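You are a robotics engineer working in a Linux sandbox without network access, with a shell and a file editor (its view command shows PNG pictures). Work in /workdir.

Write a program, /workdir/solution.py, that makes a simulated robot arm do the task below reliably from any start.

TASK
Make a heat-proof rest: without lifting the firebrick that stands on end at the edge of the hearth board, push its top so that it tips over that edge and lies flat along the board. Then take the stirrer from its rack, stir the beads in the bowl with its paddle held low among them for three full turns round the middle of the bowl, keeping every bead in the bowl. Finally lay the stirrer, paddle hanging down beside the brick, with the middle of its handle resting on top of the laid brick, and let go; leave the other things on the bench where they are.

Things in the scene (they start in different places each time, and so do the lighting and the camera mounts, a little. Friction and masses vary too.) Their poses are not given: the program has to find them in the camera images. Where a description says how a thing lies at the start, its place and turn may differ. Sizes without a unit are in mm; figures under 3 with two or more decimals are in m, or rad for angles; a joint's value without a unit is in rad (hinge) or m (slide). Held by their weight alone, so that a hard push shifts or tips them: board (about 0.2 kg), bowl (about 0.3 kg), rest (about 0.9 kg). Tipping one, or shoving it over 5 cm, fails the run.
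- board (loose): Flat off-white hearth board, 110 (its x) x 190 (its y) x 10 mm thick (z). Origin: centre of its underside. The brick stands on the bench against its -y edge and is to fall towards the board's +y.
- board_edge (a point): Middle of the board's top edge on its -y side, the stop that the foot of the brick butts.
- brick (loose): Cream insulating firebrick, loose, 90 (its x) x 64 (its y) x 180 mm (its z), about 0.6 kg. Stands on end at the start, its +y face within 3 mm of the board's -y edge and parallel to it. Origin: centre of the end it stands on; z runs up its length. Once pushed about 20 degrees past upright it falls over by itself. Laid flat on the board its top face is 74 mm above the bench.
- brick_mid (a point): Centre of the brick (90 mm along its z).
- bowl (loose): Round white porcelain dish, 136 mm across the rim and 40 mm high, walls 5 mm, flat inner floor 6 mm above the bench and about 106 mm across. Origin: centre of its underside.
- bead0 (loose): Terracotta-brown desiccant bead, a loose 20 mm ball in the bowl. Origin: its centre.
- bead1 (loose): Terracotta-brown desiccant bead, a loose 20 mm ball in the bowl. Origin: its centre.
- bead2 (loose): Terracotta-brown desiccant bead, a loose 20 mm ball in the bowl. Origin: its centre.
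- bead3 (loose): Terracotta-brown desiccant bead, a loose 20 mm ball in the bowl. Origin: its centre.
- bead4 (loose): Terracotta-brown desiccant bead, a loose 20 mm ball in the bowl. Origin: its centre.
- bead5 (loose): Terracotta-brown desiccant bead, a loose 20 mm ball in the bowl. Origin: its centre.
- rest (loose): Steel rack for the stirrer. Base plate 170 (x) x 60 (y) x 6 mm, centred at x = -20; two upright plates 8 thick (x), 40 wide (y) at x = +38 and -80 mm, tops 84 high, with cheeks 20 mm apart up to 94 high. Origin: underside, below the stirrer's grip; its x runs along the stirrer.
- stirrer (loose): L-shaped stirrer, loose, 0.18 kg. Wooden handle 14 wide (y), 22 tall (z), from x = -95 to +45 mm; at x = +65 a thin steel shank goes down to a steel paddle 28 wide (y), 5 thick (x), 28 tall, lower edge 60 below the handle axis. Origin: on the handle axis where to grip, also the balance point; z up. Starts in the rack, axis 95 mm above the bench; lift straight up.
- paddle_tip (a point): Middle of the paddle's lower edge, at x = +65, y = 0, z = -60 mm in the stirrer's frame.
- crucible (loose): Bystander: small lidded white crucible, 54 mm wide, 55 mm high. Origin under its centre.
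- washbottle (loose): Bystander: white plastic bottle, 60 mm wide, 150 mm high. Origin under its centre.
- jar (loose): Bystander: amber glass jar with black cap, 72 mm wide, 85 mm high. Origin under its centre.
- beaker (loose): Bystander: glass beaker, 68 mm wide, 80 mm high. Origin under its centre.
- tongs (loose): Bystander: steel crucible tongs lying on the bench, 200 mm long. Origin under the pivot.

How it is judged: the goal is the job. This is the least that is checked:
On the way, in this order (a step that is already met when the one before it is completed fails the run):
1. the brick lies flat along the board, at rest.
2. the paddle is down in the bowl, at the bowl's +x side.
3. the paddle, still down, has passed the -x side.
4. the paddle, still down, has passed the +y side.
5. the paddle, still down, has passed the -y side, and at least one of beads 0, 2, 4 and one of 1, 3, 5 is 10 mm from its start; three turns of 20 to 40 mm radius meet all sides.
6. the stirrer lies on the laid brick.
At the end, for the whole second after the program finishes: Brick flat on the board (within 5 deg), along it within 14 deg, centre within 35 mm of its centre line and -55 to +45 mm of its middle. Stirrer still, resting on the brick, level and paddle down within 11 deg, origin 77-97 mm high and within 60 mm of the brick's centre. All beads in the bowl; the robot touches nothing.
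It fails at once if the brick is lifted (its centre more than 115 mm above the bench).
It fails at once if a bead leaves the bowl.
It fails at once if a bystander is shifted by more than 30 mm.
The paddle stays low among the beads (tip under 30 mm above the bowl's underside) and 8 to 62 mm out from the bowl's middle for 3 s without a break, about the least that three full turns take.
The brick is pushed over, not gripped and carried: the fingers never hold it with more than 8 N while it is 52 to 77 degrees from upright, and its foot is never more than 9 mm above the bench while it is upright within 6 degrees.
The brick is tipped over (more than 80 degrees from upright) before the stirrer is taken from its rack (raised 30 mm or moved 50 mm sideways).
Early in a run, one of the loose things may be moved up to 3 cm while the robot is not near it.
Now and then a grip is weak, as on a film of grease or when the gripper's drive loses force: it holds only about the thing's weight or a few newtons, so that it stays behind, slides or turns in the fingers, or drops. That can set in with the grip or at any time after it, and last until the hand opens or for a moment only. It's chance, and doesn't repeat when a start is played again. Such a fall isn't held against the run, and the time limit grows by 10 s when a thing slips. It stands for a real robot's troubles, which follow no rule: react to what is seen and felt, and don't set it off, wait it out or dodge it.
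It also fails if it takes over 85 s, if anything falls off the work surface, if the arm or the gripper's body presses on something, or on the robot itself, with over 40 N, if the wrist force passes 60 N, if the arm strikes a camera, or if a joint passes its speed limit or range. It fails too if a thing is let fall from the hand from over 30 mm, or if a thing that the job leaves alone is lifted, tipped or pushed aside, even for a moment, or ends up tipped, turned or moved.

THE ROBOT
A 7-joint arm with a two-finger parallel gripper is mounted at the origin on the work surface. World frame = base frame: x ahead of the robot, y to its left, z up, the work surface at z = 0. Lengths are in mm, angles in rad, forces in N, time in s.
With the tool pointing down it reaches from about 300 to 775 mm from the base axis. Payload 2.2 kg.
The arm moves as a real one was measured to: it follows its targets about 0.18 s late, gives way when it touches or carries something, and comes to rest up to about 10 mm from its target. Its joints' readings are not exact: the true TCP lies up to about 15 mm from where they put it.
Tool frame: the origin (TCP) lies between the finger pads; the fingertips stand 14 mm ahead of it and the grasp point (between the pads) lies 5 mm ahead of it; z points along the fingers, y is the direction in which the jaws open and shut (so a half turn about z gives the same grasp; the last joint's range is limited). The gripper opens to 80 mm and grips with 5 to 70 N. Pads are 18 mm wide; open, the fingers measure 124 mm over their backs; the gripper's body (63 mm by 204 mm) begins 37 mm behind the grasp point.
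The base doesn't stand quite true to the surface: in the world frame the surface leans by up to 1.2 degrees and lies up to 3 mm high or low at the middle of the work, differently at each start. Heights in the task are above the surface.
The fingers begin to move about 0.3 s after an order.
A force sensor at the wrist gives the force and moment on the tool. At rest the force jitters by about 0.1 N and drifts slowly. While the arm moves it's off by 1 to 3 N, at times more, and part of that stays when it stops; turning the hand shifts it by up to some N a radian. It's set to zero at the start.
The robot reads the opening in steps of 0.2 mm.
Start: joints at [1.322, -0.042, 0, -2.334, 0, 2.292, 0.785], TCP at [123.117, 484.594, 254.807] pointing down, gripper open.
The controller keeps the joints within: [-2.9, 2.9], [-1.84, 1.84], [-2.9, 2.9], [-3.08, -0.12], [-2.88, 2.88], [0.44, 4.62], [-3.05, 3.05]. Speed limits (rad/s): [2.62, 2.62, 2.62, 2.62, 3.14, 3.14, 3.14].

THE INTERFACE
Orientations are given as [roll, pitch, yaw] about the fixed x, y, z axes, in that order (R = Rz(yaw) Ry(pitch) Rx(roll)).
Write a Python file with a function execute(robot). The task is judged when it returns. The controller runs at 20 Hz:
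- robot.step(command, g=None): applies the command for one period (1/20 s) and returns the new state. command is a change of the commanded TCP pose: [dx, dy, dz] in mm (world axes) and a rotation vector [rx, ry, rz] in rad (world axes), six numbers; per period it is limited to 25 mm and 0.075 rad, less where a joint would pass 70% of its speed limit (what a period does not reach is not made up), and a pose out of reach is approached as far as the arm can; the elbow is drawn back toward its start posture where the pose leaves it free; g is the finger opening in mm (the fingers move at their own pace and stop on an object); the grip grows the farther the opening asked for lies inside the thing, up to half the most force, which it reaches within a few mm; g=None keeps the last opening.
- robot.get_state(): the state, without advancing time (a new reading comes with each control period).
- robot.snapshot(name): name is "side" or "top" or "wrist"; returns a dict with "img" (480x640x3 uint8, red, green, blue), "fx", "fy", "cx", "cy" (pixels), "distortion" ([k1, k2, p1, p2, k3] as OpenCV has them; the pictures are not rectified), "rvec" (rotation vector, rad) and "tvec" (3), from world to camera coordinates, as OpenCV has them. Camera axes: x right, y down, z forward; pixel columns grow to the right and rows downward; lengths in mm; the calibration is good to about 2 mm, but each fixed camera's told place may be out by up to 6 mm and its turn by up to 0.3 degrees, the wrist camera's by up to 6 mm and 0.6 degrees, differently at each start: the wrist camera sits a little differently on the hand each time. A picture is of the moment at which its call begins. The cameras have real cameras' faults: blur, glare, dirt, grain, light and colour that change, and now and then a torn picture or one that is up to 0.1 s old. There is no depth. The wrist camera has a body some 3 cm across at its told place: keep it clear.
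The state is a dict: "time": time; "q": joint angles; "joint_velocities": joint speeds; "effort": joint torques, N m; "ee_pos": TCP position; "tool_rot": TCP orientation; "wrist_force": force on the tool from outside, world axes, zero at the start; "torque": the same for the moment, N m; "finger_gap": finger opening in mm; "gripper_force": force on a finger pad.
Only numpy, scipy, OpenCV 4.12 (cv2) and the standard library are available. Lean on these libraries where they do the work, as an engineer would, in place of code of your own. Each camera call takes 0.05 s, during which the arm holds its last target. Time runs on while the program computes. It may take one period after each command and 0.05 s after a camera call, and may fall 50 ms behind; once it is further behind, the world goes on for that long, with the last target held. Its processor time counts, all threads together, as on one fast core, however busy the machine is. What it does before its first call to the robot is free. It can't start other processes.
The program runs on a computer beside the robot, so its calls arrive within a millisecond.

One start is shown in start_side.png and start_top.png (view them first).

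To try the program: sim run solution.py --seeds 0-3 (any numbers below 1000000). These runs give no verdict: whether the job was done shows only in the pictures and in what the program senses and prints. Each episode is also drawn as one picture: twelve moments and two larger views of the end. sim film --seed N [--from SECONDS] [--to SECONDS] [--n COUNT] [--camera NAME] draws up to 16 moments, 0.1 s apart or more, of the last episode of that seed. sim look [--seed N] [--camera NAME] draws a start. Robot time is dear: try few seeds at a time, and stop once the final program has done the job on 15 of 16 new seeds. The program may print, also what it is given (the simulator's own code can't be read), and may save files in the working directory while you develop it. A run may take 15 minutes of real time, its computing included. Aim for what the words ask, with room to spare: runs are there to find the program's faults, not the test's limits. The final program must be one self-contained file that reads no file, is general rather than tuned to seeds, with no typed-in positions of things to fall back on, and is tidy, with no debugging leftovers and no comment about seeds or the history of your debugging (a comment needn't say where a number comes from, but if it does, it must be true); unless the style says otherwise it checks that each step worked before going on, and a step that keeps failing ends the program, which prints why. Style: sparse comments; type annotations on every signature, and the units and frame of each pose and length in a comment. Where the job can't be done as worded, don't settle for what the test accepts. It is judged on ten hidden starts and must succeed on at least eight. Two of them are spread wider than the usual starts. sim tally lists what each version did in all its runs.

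View /workdir/start_side.png

View /workdir/start_top.png

```bash
cd /workdir; ls -la; sim --help; sim run --help; sim look --help; sim film --help; nproc; python3 -V
```

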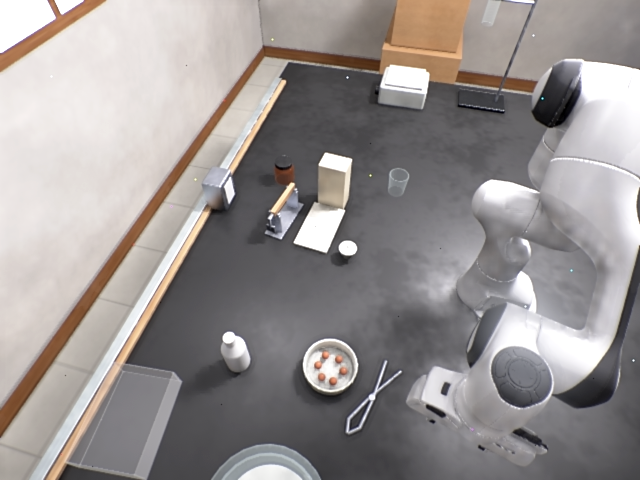

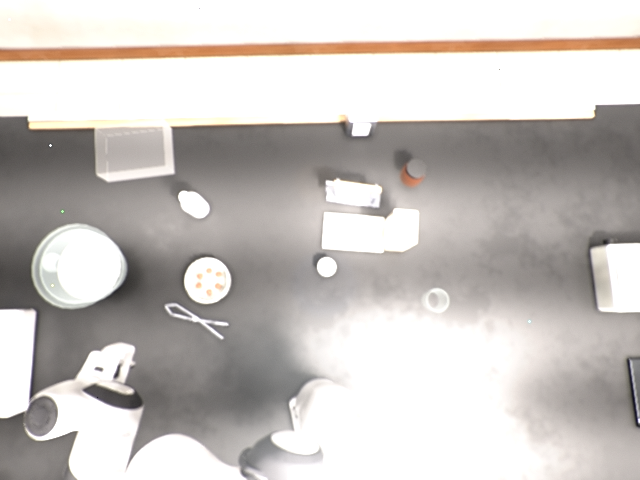

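```text
total 588
drwxr-xr-x  3 agent agent   4096 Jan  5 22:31 .
drwxr-xr-x 23 root  root    4096 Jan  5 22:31 ..
drwxr-xr-x  2 agent agent   4096 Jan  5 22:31 pics
-rw-r--r--  1 agent agent 336729 Jan  1  1970 start_side.png
-rw-r--r--  1 agent agent 248206 Jan  1  1970 start_top.png
usage: sim [-h] {run,look,film,tally} ...

positional arguments:
  {run,look,film,tally}

options:
  -h, --help            show this help message and exit
usage: sim run [-h] [--seeds SEEDS] [--film] program

positional arguments:
  program

options:
  -h, --help     show this help message and exit
  --seeds SEEDS
  --film
usage: sim look [-h] [--seed SEED] [--camera CAMERA]

options:
  -h, --help       show this help message and exit
  --seed SEED
  --camera CAMERA
usage: sim film [-h] [--seed SEED] [--from START] [--to STOP] [--n N]
                [--camera CAMERA]

options:
  -h, --help       show this help message and exit
  --seed SEED
  --from START
  --to STOP
  --n N
  --camera CAMERA
4
Python 3.13.15
```

```bash
cd /workdir; for s in 0 1 2 3 4 5; do sim look --seed $s; done; sim look --seed 0 --camera wrist; ls pics; python3 -c "import cv2,scipy,matplotlib"
```

```text
picture: /workdir/pics/look_1.png
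picture: /workdir/pics/look_2.png
picture: /workdir/pics/look_3.png
picture: /workdir/pics/look_4.png
picture: /workdir/pics/look_5.png
picture: /workdir/pics/look_6.png
picture: /workdir/pics/look_7.png
look_1.png
look_2.png
look_3.png
look_4.png
look_5.png
look_6.png
look_7.png
Traceback (most recent call last):
  File "<string>", line 1, in <module>
    import cv2,scipy,matplotlib
ModuleNotFoundError: No module named 'matplotlib'
```

```bash
cd /workdir; python3 -c "
import cv2,numpy as np
I=[cv2.imread(f'pics/look_{i}.png') for i in range(1,8)]
print([i.shape for i in I])
cv2.imwrite('m.png',np.vstack([np.hstack(I[:3]),np.hstack(I[3:6])]))"
```

View /workdir/m.png

View /workdir/pics/look_7.png

```text
[(480, 640, 3), (480, 640, 3), (480, 640, 3), (480, 640, 3), (480, 640, 3), (480, 640, 3), (480, 640, 3)]
```

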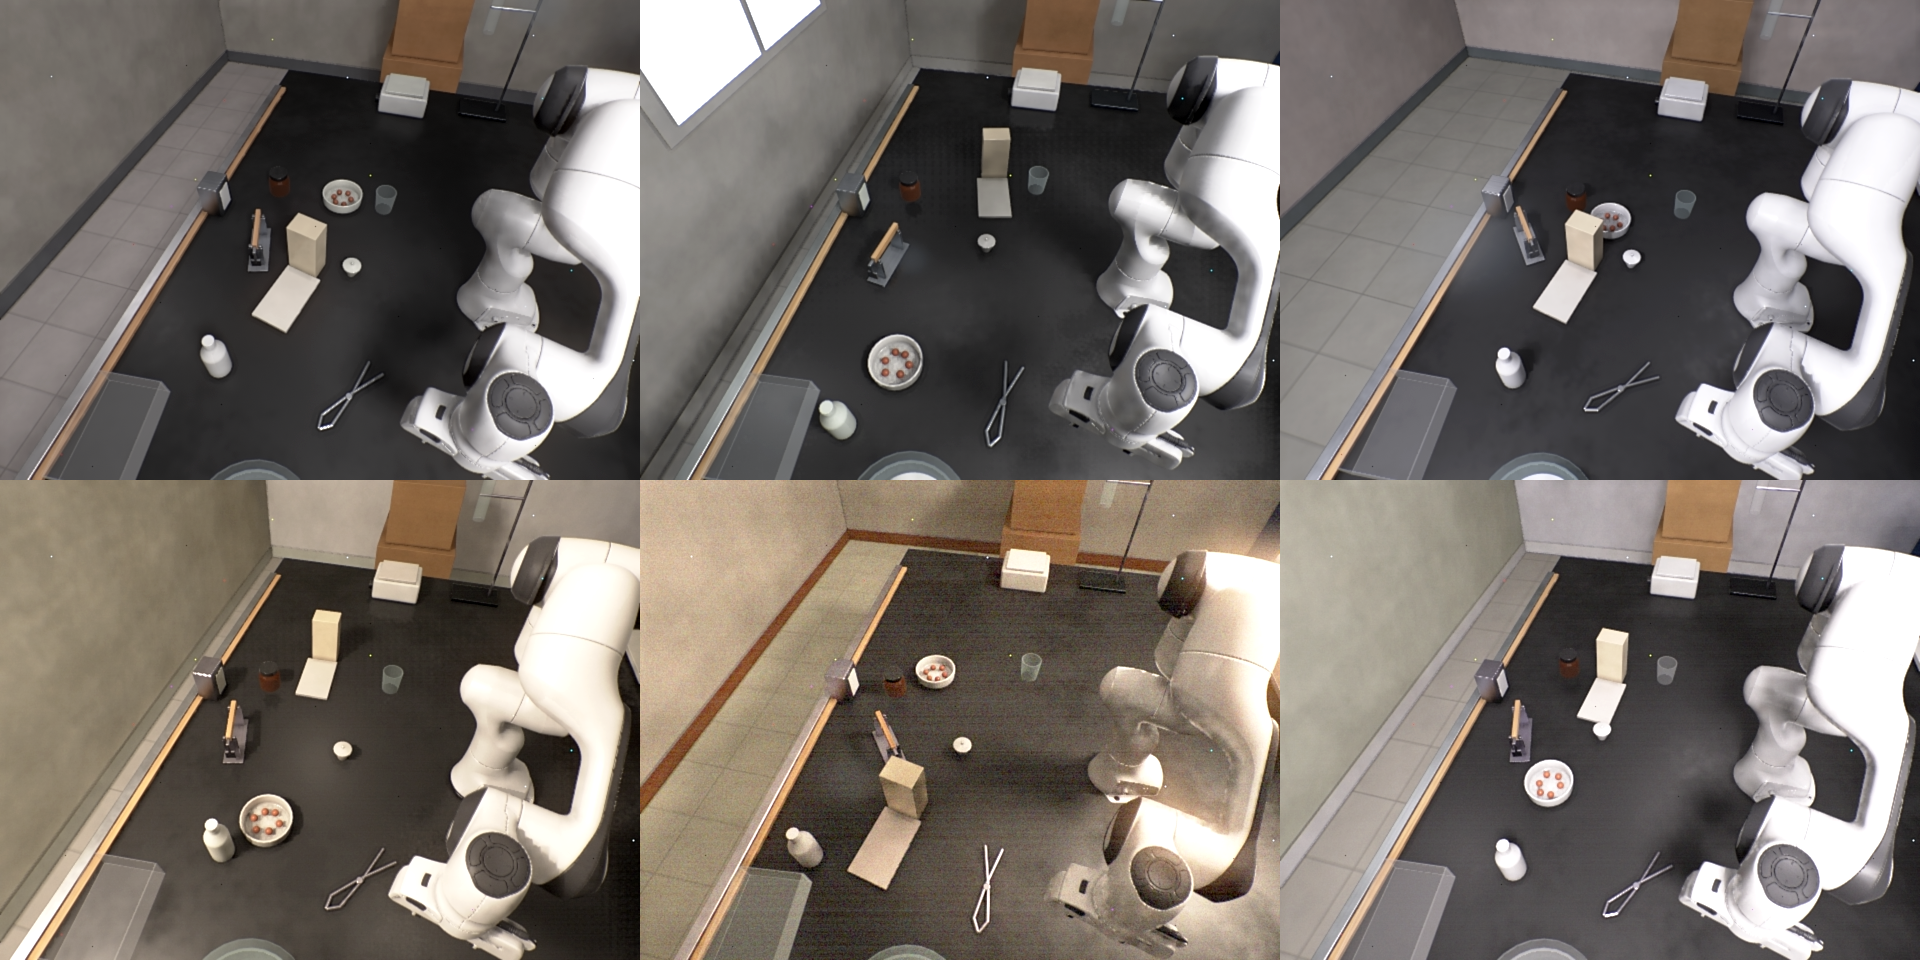

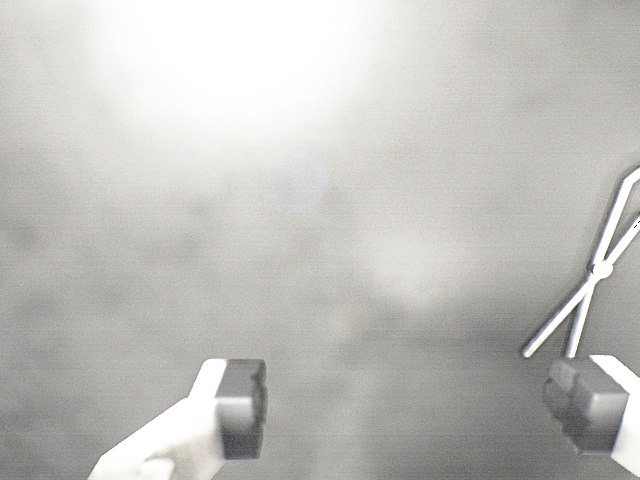

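```bash
cd /workdir; mkdir -p d; cat > grab.py <<'E'
import numpy as np, cv2, pickle, time, os
from scipy.spatial.transform import Rotation as Ro
def execute(robot):
    np.set_printoptions(precision=3,suppress=True)
    s=robot.get_state(); print(s)
    for n in ('side','top','wrist'):
        c=robot.snapshot(n); R=cv2.Rodrigues(np.array(c['rvec'],float))[0]; p=-R.T@np.array(c['tvec'])
        print(n,{k:v for k,v in c.items() if k!='img'},p,R)
    T=Ro.from_euler('xyz',s['tool_rot']).as_matrix()
    print(T, T.T@(p-s['ee_pos']), T.T@R.T)
E
sim run grab.py --seeds 0; for s in 0 1 2 3 4 5; do sim look --seed $s --camera top; done; ls pics
```

```text
seed 0: ran (1.45 s)
  peaks (forces smoothed over 0.04 s; joint_speed as a share of its limit): {'wrist_N': 0.04, 'joint_speed': 0.0}
  printed:
    {'time': 0.0, 'q': array([ 1.322, -0.043,  0.   , -2.334, -0.   ,  2.292,  0.785]), 'joint_velocities': array([-0.003, -0.   , -0.002,  0.   ,  0.001,  0.004,  0.   ]), 'effort': array([ -0.09 , -26.807,  -0.109,  20.343,   0.459,   2.177,   0.108]), 'ee_pos': array([123.201, 484.909, 255.598]), 'tool_rot': array([ 3.142, -0.002,  1.322]), 'wrist_force': array([0., 0., 0.]), 'torque': array([-0.002, -0.001, -0.002]), 'gripper_force': 0.0, 'finger_gap': 80.388}
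    side {'fx': 392.58, 'fy': 392.03, 'cx': 317.79, 'cy': 239.69, 'distortion': array([-0.055,  0.061, -0.   ,  0.001, -0.021]), 'rvec': array([ 0.385, -2.866,  1.016]), 'tvec': array([ 464.97 ,  175.879, 1113.369])} [313.232 667.545 971.077] [[-0.966 -0.26   0.011]
     [-0.209  0.749 -0.629]
     [ 0.155 -0.609 -0.778]]
    top {'fx': 392.41, 'fy': 391.91, 'cx': 322.59, 'cy': 239.52, 'distortion': array([-0.054,  0.061, -0.001, -0.   , -0.021]), 'rvec': array([ 2.127, -2.144,  0.159]), 'tvec': array([ -25.515,  497.543, 1149.812])} [ 310.85   -39.023 1213.308] [[-0.007 -1.    -0.009]
     [-0.988  0.009 -0.157]
     [ 0.157  0.008 -0.988]]
    wrist {'fx': 389.89, 'fy': 389.47, 'cx': 322.25, 'cy': 238.93, 'distortion': array([-0.055,  0.063, -0.001,  0.   , -0.021]), 'rvec': array([-2.793,  0.349,  0.058]), 'tvec': array([ 20.735, 431.364, 499.273])} [120.113 557.187 333.008] [[ 0.969 -0.246 -0.   ]
     [-0.233 -0.917  0.323]
     [-0.08  -0.313 -0.946]]
    [[ 0.246  0.969  0.   ]
     [ 0.969 -0.246  0.002]
     [ 0.002  0.    -1.   ]] [ 69.414 -20.794 -77.3  ] [[ 0.    -0.946 -0.325]
     [ 1.     0.    -0.   ]
     [ 0.    -0.325  0.946]]
1 run
picture: /workdir/pics/look_8.png
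picture: /workdir/pics/look_9.png
picture: /workdir/pics/look_10.png
picture: /workdir/pics/look_11.png
picture: /workdir/pics/look_12.png
picture: /workdir/pics/look_13.png
look_1.png
look_10.png
look_11.png
look_12.png
look_13.png
look_2.png
look_3.png
look_4.png
look_5.png
look_6.png
look_7.png
look_8.png
look_9.png
```

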